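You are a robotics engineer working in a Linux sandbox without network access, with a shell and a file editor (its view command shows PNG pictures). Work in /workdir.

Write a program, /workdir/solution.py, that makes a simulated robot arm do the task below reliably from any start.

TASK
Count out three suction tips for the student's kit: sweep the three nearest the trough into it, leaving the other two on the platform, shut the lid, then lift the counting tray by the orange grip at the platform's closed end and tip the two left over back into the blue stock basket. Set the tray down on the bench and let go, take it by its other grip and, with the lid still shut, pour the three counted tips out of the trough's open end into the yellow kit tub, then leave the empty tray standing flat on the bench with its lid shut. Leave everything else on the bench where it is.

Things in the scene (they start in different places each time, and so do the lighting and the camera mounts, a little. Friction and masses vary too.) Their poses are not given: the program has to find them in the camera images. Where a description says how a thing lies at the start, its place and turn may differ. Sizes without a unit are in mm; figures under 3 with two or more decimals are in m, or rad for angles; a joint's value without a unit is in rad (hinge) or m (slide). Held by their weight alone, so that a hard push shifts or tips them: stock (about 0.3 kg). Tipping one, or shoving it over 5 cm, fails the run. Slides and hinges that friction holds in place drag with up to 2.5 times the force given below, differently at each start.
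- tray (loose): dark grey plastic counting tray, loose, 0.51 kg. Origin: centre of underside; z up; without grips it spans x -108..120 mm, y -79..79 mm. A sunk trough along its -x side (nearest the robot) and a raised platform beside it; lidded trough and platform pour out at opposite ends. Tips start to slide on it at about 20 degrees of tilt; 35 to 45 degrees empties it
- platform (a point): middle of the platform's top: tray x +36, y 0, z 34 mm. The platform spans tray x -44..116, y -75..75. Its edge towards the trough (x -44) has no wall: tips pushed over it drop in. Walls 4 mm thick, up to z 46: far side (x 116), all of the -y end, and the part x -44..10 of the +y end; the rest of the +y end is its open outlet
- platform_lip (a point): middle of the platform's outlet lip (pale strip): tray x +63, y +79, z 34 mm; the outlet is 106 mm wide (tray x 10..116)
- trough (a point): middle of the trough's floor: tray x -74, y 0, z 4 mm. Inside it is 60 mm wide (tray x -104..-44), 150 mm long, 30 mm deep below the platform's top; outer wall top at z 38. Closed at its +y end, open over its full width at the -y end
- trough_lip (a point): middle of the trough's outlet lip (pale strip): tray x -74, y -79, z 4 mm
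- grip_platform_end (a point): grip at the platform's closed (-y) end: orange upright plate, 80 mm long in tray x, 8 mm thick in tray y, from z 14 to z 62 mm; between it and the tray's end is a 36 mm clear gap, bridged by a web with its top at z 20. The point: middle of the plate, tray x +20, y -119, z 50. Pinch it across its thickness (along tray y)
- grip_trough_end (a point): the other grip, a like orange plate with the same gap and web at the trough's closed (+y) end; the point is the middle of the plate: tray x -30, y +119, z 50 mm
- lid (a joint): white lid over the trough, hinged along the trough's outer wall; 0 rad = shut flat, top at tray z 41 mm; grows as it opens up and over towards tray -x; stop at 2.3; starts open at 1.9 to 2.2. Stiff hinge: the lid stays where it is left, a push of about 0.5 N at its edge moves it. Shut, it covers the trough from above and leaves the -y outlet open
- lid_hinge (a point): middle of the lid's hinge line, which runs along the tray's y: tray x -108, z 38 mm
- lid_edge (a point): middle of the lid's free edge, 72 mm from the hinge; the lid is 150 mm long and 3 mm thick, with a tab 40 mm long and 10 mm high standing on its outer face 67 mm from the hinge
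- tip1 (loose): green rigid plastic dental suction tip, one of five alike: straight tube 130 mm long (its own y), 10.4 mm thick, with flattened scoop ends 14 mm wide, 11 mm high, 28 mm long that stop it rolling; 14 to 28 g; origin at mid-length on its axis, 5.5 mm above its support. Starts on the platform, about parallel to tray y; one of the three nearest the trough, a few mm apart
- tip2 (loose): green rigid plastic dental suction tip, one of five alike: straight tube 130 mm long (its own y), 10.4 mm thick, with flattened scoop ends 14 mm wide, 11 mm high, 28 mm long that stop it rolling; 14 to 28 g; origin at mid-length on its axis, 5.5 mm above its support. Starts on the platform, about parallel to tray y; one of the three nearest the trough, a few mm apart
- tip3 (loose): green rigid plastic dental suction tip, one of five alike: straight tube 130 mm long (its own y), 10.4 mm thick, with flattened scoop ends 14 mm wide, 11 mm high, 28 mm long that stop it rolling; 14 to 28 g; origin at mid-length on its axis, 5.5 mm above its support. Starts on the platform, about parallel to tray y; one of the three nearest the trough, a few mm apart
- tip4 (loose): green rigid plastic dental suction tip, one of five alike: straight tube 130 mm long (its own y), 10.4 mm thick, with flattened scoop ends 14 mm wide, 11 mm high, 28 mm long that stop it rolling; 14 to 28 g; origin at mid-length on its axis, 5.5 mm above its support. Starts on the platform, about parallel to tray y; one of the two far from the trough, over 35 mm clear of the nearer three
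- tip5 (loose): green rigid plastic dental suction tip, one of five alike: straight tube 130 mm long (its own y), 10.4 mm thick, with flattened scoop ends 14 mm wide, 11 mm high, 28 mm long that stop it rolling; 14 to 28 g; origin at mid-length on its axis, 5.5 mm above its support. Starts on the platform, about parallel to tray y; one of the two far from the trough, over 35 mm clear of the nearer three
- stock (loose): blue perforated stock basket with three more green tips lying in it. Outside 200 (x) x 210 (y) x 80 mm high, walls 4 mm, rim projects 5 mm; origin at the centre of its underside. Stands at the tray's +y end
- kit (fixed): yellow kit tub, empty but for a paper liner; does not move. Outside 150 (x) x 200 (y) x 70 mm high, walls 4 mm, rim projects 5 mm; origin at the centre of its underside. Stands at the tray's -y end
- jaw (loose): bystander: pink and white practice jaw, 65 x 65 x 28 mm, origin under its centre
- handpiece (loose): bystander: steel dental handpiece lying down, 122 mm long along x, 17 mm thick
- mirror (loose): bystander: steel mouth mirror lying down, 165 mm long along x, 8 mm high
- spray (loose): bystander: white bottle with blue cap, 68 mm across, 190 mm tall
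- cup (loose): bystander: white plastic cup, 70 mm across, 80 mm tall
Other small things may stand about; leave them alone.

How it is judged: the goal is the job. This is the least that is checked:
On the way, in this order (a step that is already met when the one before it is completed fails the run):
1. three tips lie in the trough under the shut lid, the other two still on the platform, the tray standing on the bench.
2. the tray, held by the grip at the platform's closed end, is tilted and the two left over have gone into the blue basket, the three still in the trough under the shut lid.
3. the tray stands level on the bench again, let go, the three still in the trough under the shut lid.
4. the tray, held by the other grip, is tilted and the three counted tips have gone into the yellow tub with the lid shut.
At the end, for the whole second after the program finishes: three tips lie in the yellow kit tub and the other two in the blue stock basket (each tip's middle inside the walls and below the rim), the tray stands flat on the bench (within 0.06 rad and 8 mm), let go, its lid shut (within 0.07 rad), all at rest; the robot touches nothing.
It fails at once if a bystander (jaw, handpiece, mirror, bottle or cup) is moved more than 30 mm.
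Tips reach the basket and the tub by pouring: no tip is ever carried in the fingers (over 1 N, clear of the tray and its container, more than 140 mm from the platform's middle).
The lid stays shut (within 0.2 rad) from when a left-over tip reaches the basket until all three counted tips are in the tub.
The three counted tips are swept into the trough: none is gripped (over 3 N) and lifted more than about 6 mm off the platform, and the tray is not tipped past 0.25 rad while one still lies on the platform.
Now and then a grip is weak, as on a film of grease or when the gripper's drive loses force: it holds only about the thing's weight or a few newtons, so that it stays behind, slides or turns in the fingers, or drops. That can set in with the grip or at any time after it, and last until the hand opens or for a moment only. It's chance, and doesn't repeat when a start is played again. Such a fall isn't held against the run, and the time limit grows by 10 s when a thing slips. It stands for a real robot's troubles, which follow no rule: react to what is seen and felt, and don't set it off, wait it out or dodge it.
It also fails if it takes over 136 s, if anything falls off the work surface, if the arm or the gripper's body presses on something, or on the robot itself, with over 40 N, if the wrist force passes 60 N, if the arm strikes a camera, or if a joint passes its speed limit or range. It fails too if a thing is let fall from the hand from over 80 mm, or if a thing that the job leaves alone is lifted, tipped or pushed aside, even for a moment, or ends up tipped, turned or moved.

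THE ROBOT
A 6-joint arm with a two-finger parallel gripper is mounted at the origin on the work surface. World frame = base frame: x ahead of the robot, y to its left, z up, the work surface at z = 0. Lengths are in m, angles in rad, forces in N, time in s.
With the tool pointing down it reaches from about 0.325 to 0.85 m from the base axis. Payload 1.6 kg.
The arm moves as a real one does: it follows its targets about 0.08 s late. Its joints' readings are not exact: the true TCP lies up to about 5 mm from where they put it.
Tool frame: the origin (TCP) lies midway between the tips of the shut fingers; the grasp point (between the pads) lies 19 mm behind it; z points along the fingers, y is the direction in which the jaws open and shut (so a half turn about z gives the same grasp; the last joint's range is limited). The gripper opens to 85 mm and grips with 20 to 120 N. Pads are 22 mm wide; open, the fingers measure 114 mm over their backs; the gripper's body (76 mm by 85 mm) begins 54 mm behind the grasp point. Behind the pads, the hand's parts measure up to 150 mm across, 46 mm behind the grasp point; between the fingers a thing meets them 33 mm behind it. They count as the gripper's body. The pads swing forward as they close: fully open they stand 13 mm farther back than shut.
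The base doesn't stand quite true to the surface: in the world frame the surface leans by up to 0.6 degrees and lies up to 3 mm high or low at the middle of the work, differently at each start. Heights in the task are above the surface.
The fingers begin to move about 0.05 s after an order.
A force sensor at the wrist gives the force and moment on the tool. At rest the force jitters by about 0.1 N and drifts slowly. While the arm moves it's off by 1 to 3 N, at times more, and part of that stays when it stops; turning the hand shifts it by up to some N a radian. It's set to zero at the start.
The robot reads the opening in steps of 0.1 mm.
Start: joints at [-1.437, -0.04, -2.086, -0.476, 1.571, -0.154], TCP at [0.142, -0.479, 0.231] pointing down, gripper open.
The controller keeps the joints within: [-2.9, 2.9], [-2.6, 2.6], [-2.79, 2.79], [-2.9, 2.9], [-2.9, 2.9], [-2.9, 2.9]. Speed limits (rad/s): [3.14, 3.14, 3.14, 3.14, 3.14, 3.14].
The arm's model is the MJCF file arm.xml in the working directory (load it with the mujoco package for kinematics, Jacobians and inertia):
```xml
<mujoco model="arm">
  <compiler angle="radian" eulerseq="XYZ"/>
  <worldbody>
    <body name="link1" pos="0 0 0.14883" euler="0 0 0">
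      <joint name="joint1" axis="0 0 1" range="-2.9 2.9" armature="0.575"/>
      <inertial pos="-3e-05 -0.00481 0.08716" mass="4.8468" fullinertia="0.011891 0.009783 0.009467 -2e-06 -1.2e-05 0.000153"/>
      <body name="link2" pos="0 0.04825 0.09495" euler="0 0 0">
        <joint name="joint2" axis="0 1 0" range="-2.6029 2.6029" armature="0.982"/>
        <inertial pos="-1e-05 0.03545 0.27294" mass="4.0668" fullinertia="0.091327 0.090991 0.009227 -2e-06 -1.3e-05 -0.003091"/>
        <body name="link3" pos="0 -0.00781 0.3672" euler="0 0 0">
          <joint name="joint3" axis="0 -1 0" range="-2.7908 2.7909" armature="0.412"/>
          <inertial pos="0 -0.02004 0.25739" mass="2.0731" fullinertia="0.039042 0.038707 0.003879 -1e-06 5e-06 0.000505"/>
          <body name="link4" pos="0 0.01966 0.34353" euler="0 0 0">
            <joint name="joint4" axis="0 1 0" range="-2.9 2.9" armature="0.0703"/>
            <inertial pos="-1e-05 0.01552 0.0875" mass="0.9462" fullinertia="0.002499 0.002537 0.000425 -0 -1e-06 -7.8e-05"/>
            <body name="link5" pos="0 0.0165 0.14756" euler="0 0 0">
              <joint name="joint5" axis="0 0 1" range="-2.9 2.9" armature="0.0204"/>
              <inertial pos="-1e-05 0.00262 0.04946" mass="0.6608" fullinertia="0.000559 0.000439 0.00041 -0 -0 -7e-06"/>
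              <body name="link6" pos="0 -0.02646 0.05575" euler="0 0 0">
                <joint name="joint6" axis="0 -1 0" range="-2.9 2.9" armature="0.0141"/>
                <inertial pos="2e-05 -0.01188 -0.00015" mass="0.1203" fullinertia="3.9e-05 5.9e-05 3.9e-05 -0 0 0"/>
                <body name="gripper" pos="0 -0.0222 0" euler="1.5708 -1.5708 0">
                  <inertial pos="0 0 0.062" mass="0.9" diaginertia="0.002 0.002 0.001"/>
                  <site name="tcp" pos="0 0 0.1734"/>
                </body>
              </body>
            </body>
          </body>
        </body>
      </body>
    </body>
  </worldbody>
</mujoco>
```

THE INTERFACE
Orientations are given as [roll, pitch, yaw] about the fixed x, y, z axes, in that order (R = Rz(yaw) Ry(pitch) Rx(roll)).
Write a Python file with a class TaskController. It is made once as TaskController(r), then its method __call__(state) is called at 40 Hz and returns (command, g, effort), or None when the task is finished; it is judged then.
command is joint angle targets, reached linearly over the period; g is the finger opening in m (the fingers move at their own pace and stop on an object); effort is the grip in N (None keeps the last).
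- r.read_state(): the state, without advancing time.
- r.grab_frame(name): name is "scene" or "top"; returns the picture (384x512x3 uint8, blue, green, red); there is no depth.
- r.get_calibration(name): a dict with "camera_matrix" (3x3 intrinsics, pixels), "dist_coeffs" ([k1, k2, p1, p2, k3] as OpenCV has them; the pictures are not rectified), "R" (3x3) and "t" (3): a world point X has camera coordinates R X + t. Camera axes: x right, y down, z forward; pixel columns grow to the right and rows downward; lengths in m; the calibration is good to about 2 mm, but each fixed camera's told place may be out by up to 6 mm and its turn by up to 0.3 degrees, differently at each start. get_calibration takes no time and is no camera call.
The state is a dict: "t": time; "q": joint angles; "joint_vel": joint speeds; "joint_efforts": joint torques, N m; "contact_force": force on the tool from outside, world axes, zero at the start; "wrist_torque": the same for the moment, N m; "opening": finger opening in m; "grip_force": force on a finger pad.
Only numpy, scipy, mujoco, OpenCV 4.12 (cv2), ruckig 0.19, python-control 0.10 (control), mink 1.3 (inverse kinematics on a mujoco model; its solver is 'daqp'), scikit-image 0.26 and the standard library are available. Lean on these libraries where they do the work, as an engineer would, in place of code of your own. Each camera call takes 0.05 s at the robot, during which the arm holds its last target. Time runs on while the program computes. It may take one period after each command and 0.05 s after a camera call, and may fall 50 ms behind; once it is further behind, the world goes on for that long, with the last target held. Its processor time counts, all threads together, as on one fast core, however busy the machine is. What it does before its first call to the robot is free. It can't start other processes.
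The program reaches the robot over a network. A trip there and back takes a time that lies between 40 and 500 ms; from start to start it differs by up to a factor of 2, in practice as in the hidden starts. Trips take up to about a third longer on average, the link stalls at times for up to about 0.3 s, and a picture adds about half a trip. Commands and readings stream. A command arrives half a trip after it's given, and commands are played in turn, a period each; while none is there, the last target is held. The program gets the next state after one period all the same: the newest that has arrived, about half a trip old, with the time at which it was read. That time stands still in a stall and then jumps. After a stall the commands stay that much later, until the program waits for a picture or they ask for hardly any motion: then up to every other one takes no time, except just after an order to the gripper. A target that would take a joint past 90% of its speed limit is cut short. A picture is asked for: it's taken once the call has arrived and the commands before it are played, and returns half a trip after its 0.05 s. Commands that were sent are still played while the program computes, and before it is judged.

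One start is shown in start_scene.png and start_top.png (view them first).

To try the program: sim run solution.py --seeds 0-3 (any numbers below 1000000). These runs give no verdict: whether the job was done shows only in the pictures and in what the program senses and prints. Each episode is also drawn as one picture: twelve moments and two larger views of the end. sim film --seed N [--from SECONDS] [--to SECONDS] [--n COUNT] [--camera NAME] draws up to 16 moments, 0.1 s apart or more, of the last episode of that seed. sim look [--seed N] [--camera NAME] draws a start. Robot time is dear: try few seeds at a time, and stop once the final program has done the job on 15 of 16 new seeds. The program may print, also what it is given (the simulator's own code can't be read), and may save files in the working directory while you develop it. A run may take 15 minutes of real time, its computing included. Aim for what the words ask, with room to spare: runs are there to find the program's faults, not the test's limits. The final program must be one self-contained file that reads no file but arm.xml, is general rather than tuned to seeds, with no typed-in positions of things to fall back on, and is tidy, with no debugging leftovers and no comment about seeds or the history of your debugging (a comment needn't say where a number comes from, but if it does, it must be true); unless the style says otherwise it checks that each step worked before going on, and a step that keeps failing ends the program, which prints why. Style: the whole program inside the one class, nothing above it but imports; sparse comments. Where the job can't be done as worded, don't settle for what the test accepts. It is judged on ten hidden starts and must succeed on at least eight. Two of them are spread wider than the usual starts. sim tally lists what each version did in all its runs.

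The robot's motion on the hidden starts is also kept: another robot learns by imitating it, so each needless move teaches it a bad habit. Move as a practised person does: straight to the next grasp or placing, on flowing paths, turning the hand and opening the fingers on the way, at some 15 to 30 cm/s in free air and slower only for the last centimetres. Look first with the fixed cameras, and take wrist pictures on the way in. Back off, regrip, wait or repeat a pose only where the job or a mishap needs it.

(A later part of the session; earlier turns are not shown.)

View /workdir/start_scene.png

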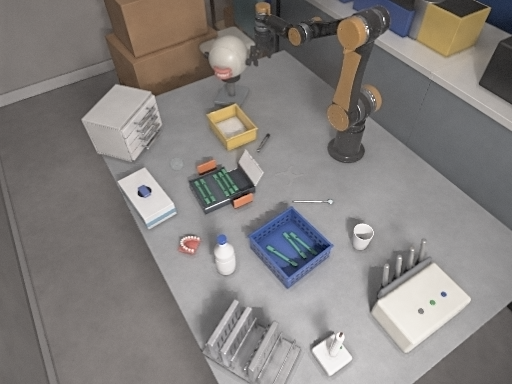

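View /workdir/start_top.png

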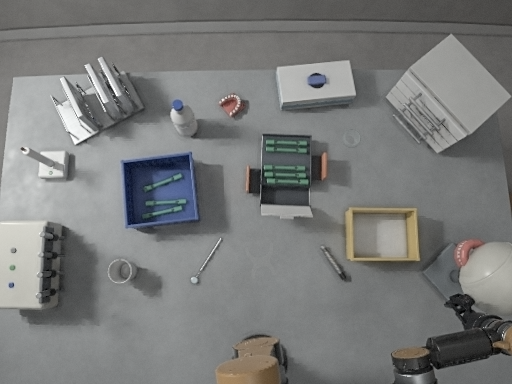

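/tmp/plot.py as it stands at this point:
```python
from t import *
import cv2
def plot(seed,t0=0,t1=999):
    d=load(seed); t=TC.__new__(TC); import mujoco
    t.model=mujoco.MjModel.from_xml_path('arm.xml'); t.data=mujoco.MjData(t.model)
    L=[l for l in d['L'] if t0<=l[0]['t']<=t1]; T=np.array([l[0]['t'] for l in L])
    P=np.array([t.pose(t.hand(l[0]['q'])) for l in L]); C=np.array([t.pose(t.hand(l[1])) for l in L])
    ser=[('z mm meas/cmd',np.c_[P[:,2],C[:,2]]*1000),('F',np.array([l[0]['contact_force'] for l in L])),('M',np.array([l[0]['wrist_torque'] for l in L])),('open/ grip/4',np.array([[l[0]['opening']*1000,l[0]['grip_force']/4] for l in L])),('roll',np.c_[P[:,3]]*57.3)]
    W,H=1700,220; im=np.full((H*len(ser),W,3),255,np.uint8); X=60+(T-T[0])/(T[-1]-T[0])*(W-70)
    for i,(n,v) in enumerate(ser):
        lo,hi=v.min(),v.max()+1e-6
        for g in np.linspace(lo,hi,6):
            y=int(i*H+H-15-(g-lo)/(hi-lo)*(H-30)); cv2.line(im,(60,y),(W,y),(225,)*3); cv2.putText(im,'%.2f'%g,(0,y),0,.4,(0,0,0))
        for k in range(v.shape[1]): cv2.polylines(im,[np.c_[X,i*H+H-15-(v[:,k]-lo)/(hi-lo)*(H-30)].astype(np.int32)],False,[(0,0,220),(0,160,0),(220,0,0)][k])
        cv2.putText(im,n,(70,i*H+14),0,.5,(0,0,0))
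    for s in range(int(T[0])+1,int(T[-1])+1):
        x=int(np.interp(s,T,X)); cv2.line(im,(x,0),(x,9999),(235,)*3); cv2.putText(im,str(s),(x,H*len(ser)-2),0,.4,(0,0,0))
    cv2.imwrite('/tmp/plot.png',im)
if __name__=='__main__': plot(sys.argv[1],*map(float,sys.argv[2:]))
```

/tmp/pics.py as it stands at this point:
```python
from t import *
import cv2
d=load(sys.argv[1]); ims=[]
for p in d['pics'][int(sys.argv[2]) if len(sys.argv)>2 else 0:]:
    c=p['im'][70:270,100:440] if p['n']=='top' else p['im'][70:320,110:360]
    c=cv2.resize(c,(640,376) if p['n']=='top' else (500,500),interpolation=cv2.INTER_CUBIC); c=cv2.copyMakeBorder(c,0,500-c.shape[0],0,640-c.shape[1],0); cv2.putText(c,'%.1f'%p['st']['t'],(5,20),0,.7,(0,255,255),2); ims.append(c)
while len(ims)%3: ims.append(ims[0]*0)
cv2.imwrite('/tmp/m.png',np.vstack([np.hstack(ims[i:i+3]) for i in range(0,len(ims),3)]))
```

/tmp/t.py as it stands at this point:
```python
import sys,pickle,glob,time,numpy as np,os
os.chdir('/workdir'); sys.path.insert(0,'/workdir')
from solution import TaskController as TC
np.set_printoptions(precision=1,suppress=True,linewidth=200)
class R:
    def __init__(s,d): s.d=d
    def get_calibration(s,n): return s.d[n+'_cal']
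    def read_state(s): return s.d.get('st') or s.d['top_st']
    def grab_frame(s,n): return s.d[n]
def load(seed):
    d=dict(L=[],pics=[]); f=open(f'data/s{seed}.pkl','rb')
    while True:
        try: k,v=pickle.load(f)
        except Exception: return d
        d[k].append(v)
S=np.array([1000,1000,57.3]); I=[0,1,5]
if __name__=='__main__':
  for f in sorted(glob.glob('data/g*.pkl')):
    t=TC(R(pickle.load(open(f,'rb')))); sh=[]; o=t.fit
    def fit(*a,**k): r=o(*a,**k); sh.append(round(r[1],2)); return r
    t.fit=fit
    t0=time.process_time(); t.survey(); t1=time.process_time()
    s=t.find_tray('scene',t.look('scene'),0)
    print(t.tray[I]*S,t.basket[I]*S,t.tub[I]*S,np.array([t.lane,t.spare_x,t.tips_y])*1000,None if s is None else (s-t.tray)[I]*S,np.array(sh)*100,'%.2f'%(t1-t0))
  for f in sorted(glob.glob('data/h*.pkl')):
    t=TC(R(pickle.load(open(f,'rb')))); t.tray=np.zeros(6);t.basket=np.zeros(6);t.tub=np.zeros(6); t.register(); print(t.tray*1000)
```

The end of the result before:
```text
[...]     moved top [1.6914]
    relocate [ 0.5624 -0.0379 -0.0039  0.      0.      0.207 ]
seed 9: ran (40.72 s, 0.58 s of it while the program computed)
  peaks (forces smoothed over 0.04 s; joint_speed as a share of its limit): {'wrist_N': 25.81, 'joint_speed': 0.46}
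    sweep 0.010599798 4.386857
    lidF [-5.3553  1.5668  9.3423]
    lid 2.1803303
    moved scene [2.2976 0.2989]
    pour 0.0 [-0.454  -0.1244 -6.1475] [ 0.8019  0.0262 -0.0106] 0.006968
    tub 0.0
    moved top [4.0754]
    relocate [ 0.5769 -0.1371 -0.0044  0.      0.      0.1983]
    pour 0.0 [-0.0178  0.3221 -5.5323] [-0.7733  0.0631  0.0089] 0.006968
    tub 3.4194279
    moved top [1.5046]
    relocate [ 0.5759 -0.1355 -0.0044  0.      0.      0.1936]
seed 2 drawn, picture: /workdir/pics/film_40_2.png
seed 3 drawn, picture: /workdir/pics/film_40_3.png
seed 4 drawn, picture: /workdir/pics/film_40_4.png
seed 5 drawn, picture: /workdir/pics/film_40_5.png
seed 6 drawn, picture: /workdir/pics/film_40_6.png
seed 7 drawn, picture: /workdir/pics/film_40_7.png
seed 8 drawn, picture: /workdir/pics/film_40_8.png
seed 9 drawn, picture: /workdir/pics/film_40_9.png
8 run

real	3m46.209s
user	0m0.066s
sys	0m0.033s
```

```bash
cd /workdir; python /tmp/plot.py 3 4 18; python /tmp/pics.py 3 2; cat > /tmp/w4.py <<'E'
from t import *
import itertools
np.set_printoptions(precision=1)
for sd in sys.argv[1:]:
    d=load(sd); print('seed',sd)
    for n,g in itertools.groupby(d['L'],key=lambda l:l[3]):
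        g=list(g); F=np.array([l[0]['contact_force'] for l in g]); i=np.linalg.norm(F,axis=1).argmax()
        print('   %-40s %.1f-%.1f'%(n,g[0][0]['t'],g[-1][0]['t']),F[i],'at %.1f'%g[i][0]['t'])
E
python /tmp/w4.py 3 4
```

View /tmp/plot.png

View /tmp/m.png

```text
seed 3
   enter_lane/move                          0.0-4.7 [-4.4 -1.6 -0.3] at 2.2
   enter_lane/wait                          4.7-4.8 [ 0.4 -0.2 -1.2] at 4.8
   enter_lane/move                          4.8-6.0 [-0.5  0.8 -1.3] at 4.8
   enter_lane/feel_down                     6.0-7.8 [-3.9  0.1  5.4] at 7.8
   sweep/move                               7.8-8.9 [-17.5   0.8  29.8] at 8.3
   shut_lid/move                            8.9-12.7 [-5.3  0.4  4. ] at 11.9
   shut_lid/wait                            12.8-12.8 [0.  0.4 1. ] at 12.8
   shut_lid/feel_down                       12.8-14.0 [-1.9  0.3  4. ] at 14.0
   relocate/move                            14.1-16.1 [-18.5   0.3  34.7] at 14.5
   empty/grasp/move                         16.2-19.5 [ 0.6 -0.1 -2.2] at 19.1
   empty/grasp/wait                         19.5-20.1 [ 0.3 -2.4 -0.5] at 20.1
   empty/pour/move                          20.1-23.2 [ 0.   0.2 -8.7] at 21.3
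   empty/pour/wait                          23.2-23.4 [ 1.1 -1.2 -6.2] at 23.3
   empty/set_down/move                      23.4-26.7 [ 0.  -1.3 -7.6] at 26.0
   empty/set_down/feel_down                 26.7-27.2 [ 0.9  0.1 -7.1] at 26.8
   empty/let_go/wait                        27.2-27.4 [ 2.4 -1.6  2.1] at 27.4
   empty/relocate/move                      27.4-30.4 [ 2.7 -2.   2.7] at 27.4
   empty/grasp/move                         30.5-34.7 [ 3.8  4.1 -0.4] at 33.0
   empty/grasp/wait                         34.7-35.3 [-4.6  0.2  6.8] at 35.3
   empty/pour/move                          35.3-38.7 [-0.2  0.9 -7.9] at 37.0
   empty/pour/wait                          38.7-38.8 [-1.6  0.3 -5.7] at 38.8
   empty/set_down/move                      38.8-42.3 [-2.6 -0.6 -6.8] at 41.7
   empty/set_down/feel_down                 42.4-42.6 [ 0.6 -0.3 -6.9] at 42.5
   empty/let_go/wait                        42.6-42.8 [-8.6 -0.5 14.6] at 42.8
   empty/relocate/move                      42.8-45.7 [-8.6 -0.5 14.6] at 42.8
   move                                     45.7-45.7 [ 0.2 -1.   1.1] at 45.7
                                            47.1-47.1 [ 0.  -0.1 -0.1] at 47.1
seed 4
   enter_lane/move                          0.0-4.3 [ 1.1  0.  -3.9] at 4.2
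   enter_lane/wait                          4.4-4.4 [ 0.8 -2.9  3.1] at 4.4
   enter_lane/move                          4.4-5.6 [ 1.  -1.4  0.9] at 4.4
   enter_lane/feel_down                     5.7-6.8 [-1.5 -0.3  4.5] at 6.8
   sweep/move                               6.8-7.9 [-11.6  -0.9  25. ] at 7.2
   shut_lid/move                            7.9-11.5 [1.3 0.1 3.5] at 9.3
   shut_lid/wait                            11.6-11.7 [ 0.9  0.1 -0.2] at 11.7
   empty/grasp/move                         11.7-13.8 [-1.7 -5.3 12.5] at 12.5
   empty/grasp/wait                         13.8-14.3 [-2.  -7.8  0.5] at 14.3
   empty/pour/move                          14.4-17.9 [-0.5 -0.2 -8.3] at 15.0
   empty/pour/wait                          17.9-18.0 [ 1.1  0.7 -6.2] at 18.0
   empty/set_down/move                      18.1-21.6 [-0.6  0.2 -7. ] at 19.8
   empty/set_down/feel_down                 21.6-22.1 [-0.4 -0.4 -6.7] at 21.7
   empty/let_go/wait                        22.1-22.2 [ 2.  -2.   1.8] at 22.2
   empty/relocate/move                      22.3-25.0 [ 2.3 -2.3  2.7] at 22.3
   empty/grasp/move                         25.0-29.1 [ 0.9 -2.1 -1.5] at 25.0
   empty/grasp/wait                         29.1-29.6 [-6.5  2.3 11.3] at 29.6
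   empty/pour/move                          29.6-33.3 [-1.4 -0.7  8.7] at 29.6
   empty/pour/wait                          33.4-33.5 [ 0.5 -1.1 -5.9] at 33.4
   empty/set_down/move                      33.5-37.3 [ 0.6 -1.  -7.1] at 35.3
   empty/set_down/feel_down                 37.3-37.8 [ 0.4  0.2 -5.4] at 37.5
   empty/let_go/wait                        37.9-38.0 [-0.   2.8 -0.2] at 38.0
   empty/relocate/move                      38.0-41.1 [-0.9 -8.4  0.2] at 40.5
   move                                     41.1-41.1 [-0.7  0.2 -0.7] at 41.1
                                            42.4-42.4 [ 0.5 -0.2  0.1] at 42.4
```

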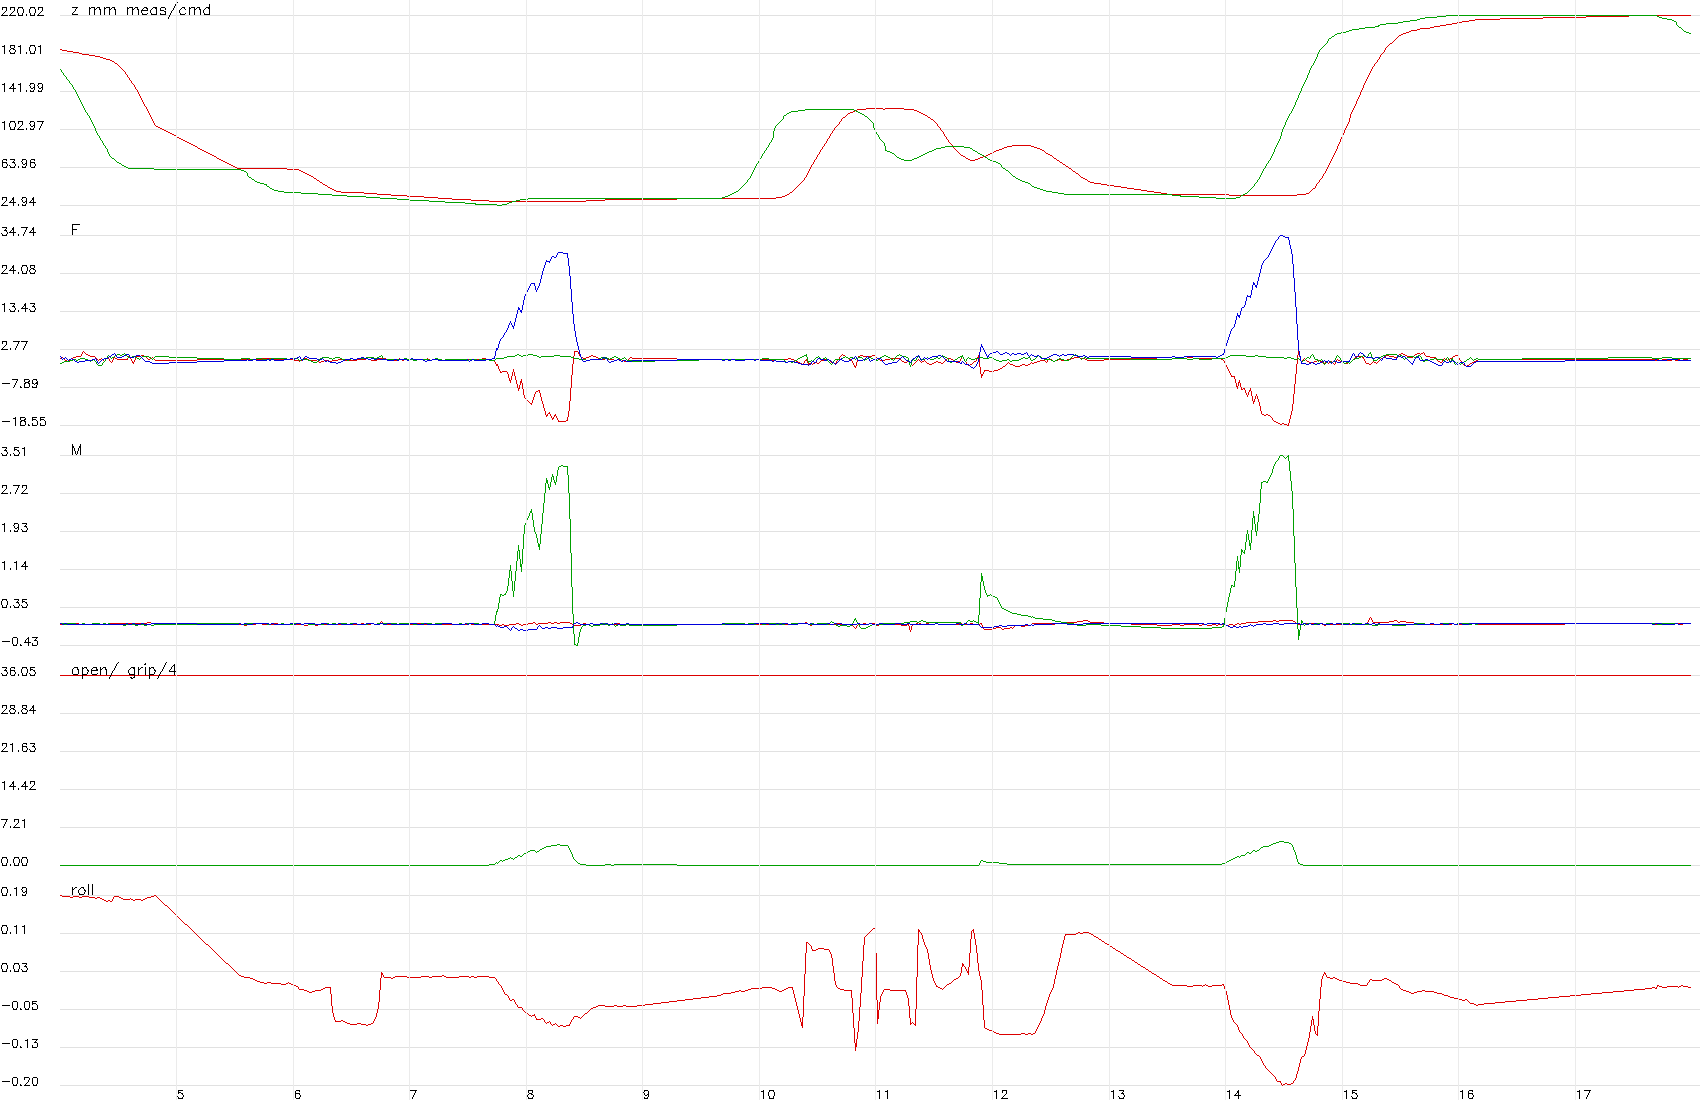

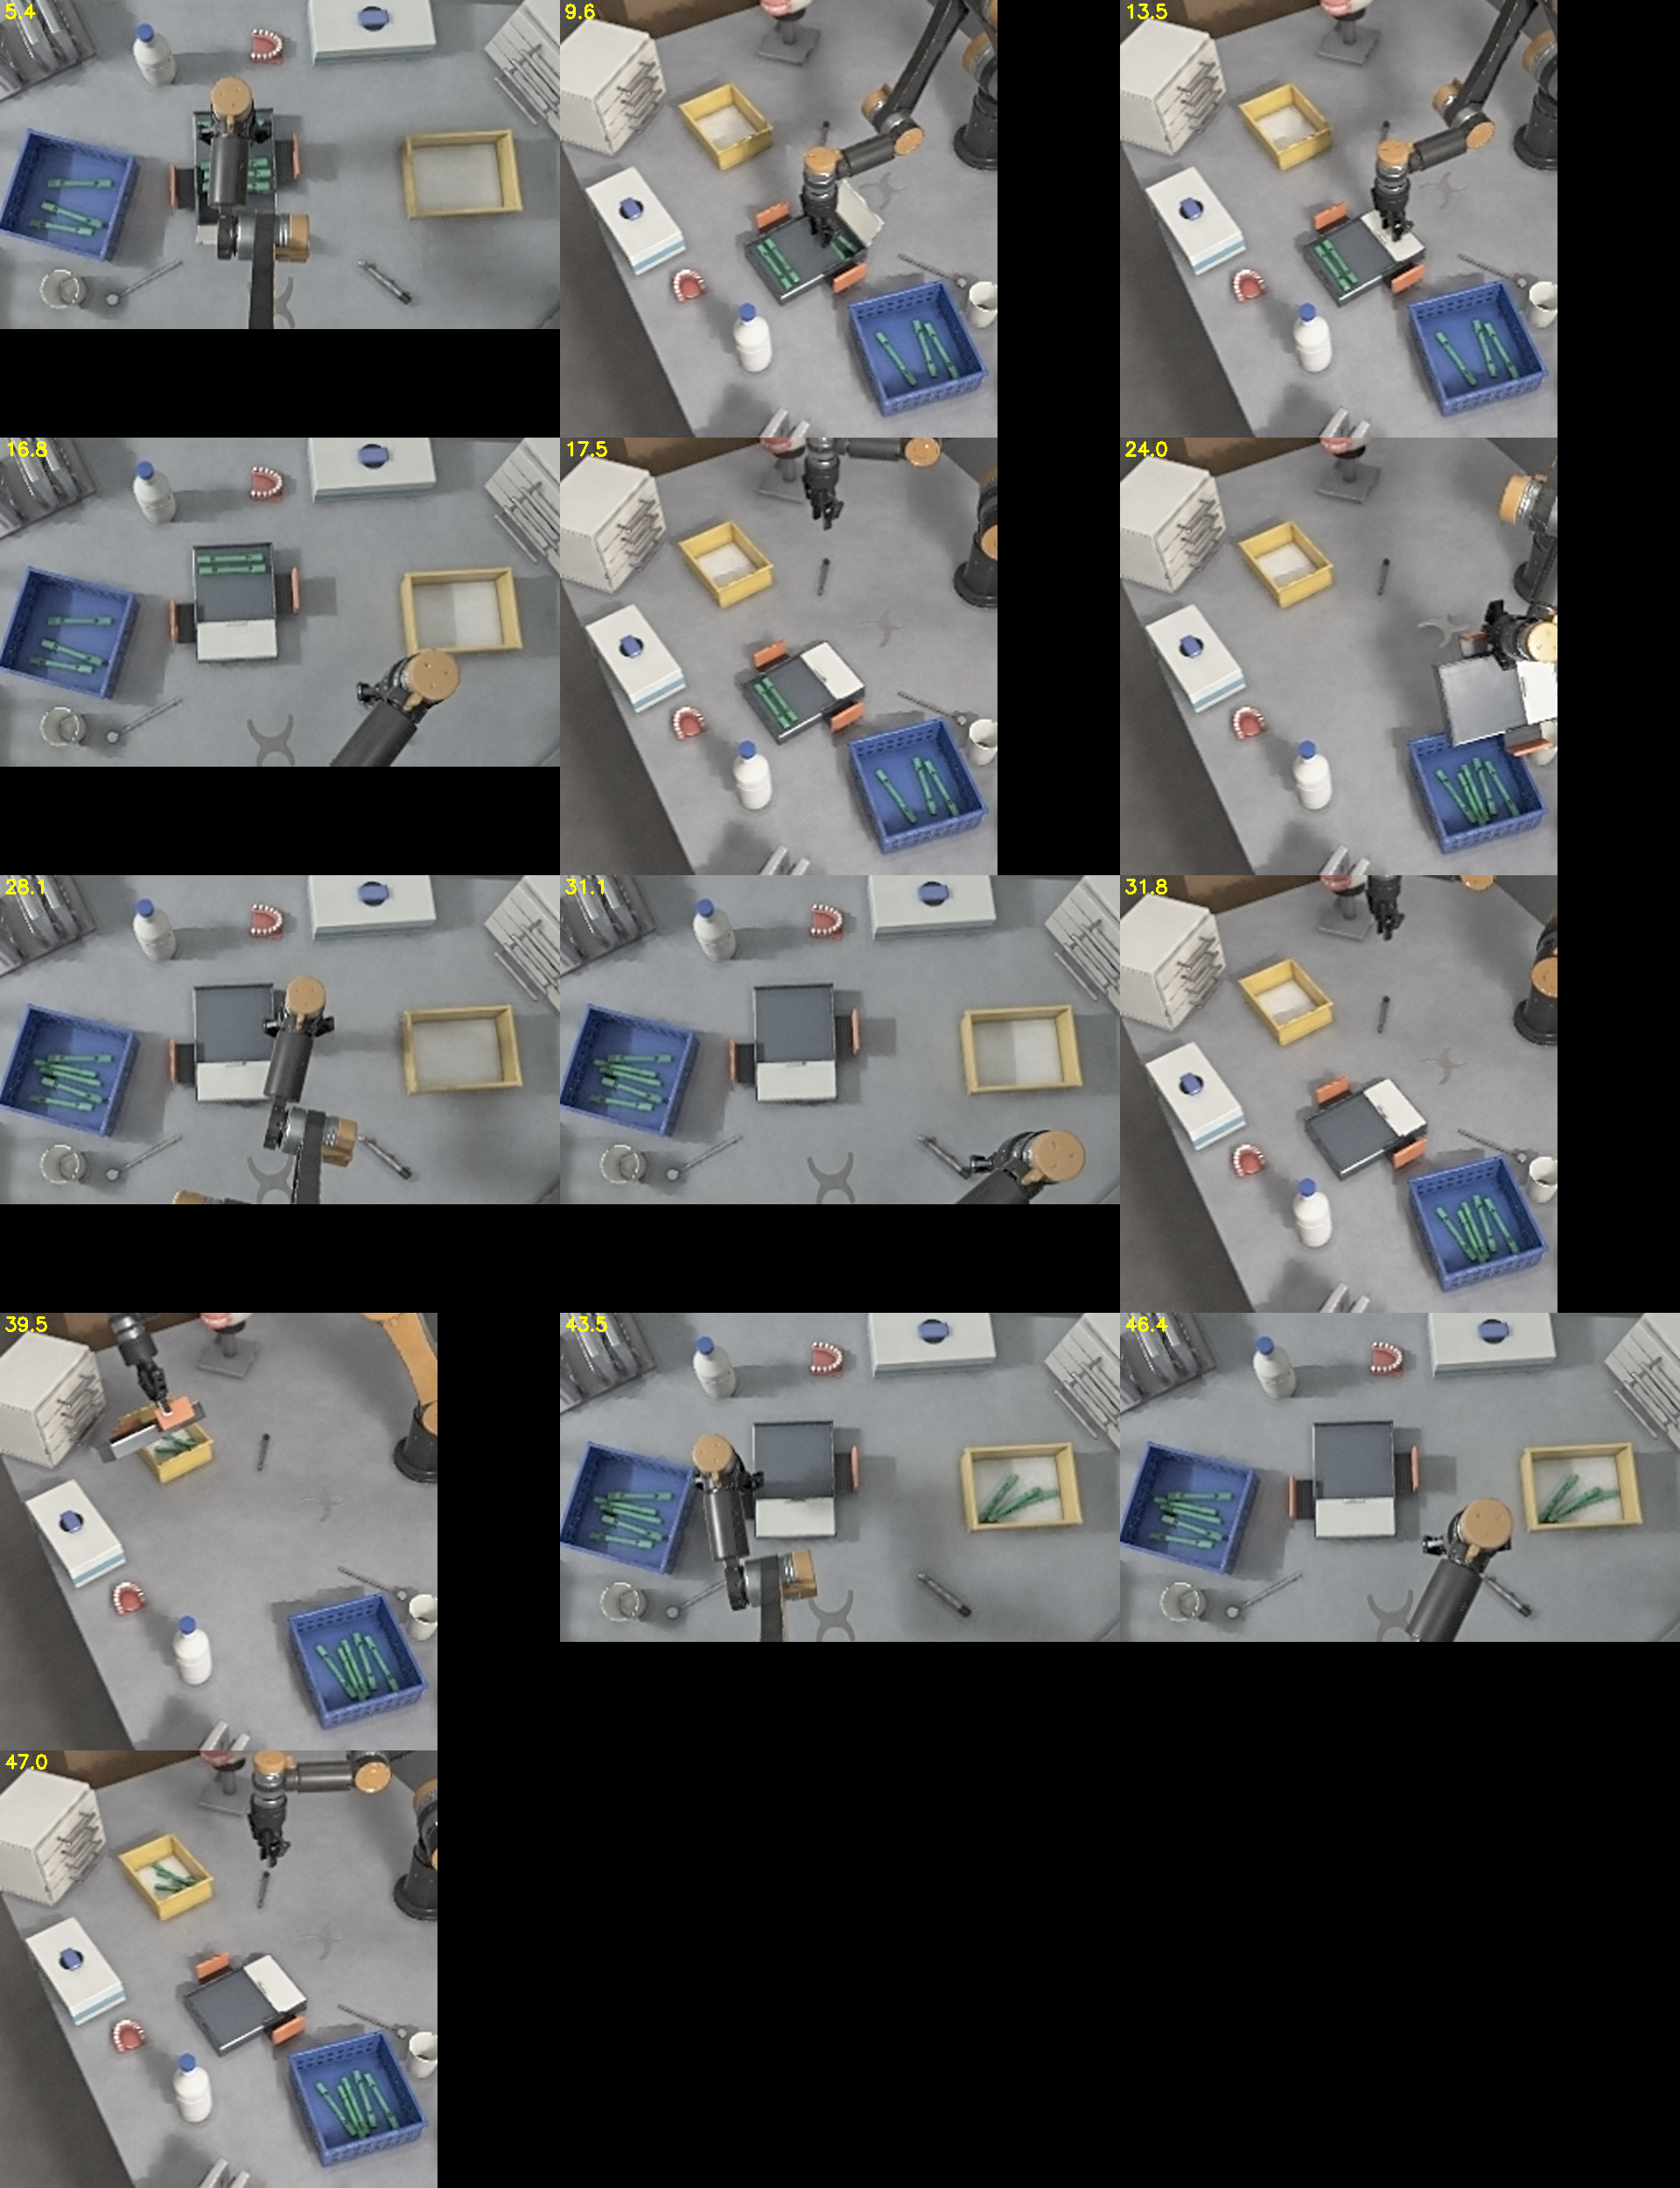

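```bash
cd /workdir; cat > /tmp/w5.py <<'E'
from t import *
import itertools,cv2
np.set_printoptions(precision=1)
class RR:
    def __init__(s,d): s.d=d; s.p=d['pics'][0]
    def get_calibration(s,n): return s.d['pics'][0]['cams'][n]
    def read_state(s): return s.p['st']
    def grab_frame(s,n): return s.p['im']
for sd in sys.argv[1:]:
    d=load(sd); r=RR(d); t=TC(r); print('seed',sd); side=-1; start=t.mask(t.look('top'),'green')
    for n,g in itertools.groupby(d['L'],key=lambda l:l[3]):
        g=list(g)
        if n in('empty/pour/move','empty/set_down/move'):
            g=g[45:75] if 'pour' in n else g[-30:]
            R_=[t.hand(l[0]['q'])[:3,:3] for l in g]; M=np.median([a.T@l[0]['wrist_torque'] for a,l in zip(R_,g)],0); F=np.median([l[0]['contact_force'] for l in g],0)
            print('  ',n,'dx,dy',np.array([-M[1],M[0]])/F[2]*1000,'Fz %.1f'%F[2],set(round(l[0]['opening']*1e3,1) for l in g),np.percentile([l[0]['grip_force'] for l in g],[0,100]))
    for p in d['pics'][2:]:
        r.p=p; t.cameras=p['cams']; h=t.pose(t.hand(p['q'])); hsv=t.look(p['n'])
        if abs(h[3])>.5:
            side=int(np.sign(h[3])); tray=t.offset(h,-t.GRIP_X[side],-side*.119,-.034)
            parts=t.match_grips({'scene':t.grips_in(hsv)},tray,10)
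            print('   pour',side,[(int(np.sign(pl[0,1])),(o.max(0)+o.min(0))/2-t.project('scene',t.place(tray,pl)).mean(0)) for _,pl,o in parts])
        elif p['n']=='top' and h[2]<.05:
            t.basket=p['basket']; p0=d['pics'][1]
            print('   basket',t.count_tips('top',hsv,t.basket,(-.1,.1),(-.105,.13),.01),end=' ')
            r.p=d['pics'][0]; print(t.count_tips('top',t.look('top'),t.basket,(-.1,.1),(-.105,.13),.01))
E
python /tmp/w5.py 2 3 4 5 6 7 8 9
```

```text
seed 2
   empty/pour/move dx,dy [-15.8 118.7] Fz -6.0 {7.0} [58.7 58.9]
   empty/set_down/move dx,dy [-28.6 141.8] Fz -4.9 {6.8} [62.7 62.9]
   empty/pour/move dx,dy [  -2.4 -119.7] Fz -5.6 {7.0} [59.1 59.3]
   empty/set_down/move dx,dy [   7.6 -124.5] Fz -4.8 {7.0} [63.  63.3]
   pour -1 [(1, array([0.7, 0. ]))]
   basket 2.629317 0.28580645
   pour 1 [(1, array([-0.1,  0.2]))]
   basket 2.6581526 0.28580645
seed 3
   empty/pour/move dx,dy [-26.6 119. ] Fz -5.6 {7.0} [60.1 60.3]
   empty/set_down/move dx,dy [-30.5 124.6] Fz -5.6 {6.8} [63.1 63.3]
   empty/pour/move dx,dy [   2.1 -131.2] Fz -5.1 {6.7, 7.0} [52.4 63.5]
   empty/set_down/move dx,dy [   8.7 -123.7] Fz -5.0 {6.7} [61.1 61.3]
   pour -1 [(1, array([2.9, 0.4]))]
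   basket 2.328929 0.47946316
   pour 1 [(1, array([0.3, 0.8]))]
   basket 2.2846572 0.47946316
seed 4
   empty/pour/move dx,dy [-19.1 110.9] Fz -6.3 {7.0} [59.9 60.1]
   empty/set_down/move dx,dy [-32.7 132.9] Fz -5.2 {7.0} [62.2 62.4]
   empty/pour/move dx,dy [  -1.4 -117. ] Fz -5.0 {7.0} [59.6 59.8]
   empty/set_down/move dx,dy [   5.7 -117.7] Fz -5.1 {7.0} [61.3 61.5]
   pour -1 []
   basket 2.399899 0.30564263
   pour 1 [(1, array([-1.1,  0.1]))]
   basket 2.3425353 0.30564263
seed 5
   empty/pour/move dx,dy [-20.5 132.5] Fz -5.6 {7.0} [58.7 58.9]
   empty/set_down/move dx,dy [-27.2 148.4] Fz -4.9 {7.0} [59.2 59.4]
   empty/pour/move dx,dy [  -1.1 -104.4] Fz -5.5 {7.0} [60.2 60.4]
   empty/set_down/move dx,dy [   3.6 -125.3] Fz -4.6 {7.0} [63.  63.2]
   pour -1 [(1, array([1.6, 0.7]))]
   basket 3.369647 0.6650781
   pour 1 [(1, array([-0.1,  0. ]))]
   basket 3.3643293 0.6650781
seed 6
   empty/pour/move dx,dy [-23.5 128.6] Fz -5.5 {7.0} [60.1 60.3]
   empty/set_down/move dx,dy [-36.5 167. ] Fz -4.3 {7.0} [62.2 62.6]
   empty/pour/move dx,dy [   3.4 -100.9] Fz -5.9 {7.0} [58.4 58.6]
   empty/set_down/move dx,dy [  13.3 -124.1] Fz -4.9 {7.0} [59.3 59.5]
   pour -1 [(1, array([3.3, 2.2]))]
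   basket 3.3522277 0.27174646
   pour 1 [(1, array([-0.3,  0.3]))]
   basket 3.2943447 0.27174646
seed 7
   empty/pour/move dx,dy [-22.4 121.9] Fz -5.6 {7.0} [59.2 59.4]
   empty/set_down/move dx,dy [-31.  129.3] Fz -5.2 {6.8} [62.2 62.4]
   empty/pour/move dx,dy [   0.  -109.7] Fz -5.5 {7.0} [59.4 59.5]
   empty/set_down/move dx,dy [   8.4 -136.1] Fz -4.6 {7.0} [59.4 59.6]
   pour -1 []
   basket 3.2744935 0.6046295
   pour 1 [(1, array([-0.1, -0.3]))]
   basket 3.2016354 0.6046295
seed 8
   empty/pour/move dx,dy [-19.1 136.3] Fz -5.2 {7.0} [58.5 58.7]
   empty/set_down/move dx,dy [-25.3 126.6] Fz -5.6 {6.8} [62.1 62.3]
   empty/pour/move dx,dy [  -0.7 -112.8] Fz -5.4 {7.0} [60.2 60.3]
   empty/set_down/move dx,dy [   9.  -136.3] Fz -4.5 {7.0} [60.4 60.6]
   pour -1 [(1, array([2.4, 0.8]))]
   basket 2.308261 0.6700126
   pour 1 []
   basket 2.327394 0.6700126
seed 9
   empty/pour/move dx,dy [-15.5 115.5] Fz -5.8 {7.0} [59.7 59.8]
   empty/set_down/move dx,dy [-20.5 133.4] Fz -5.5 {7.0} [63.1 63.5]
   empty/pour/move dx,dy [  1.3 -99.2] Fz -5.4 {7.0} [59.8 59.9]
   empty/set_down/move dx,dy [   9.  -131.9] Fz -4.6 {7.0} [61.9 62.1]
   pour -1 [(1, array([ 1.1, -0.4]))]
   basket 2.466323 0.41241682
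   pour 1 [(1, array([-0.6, -0.4]))]
   basket 2.4664667 0.41241682
```

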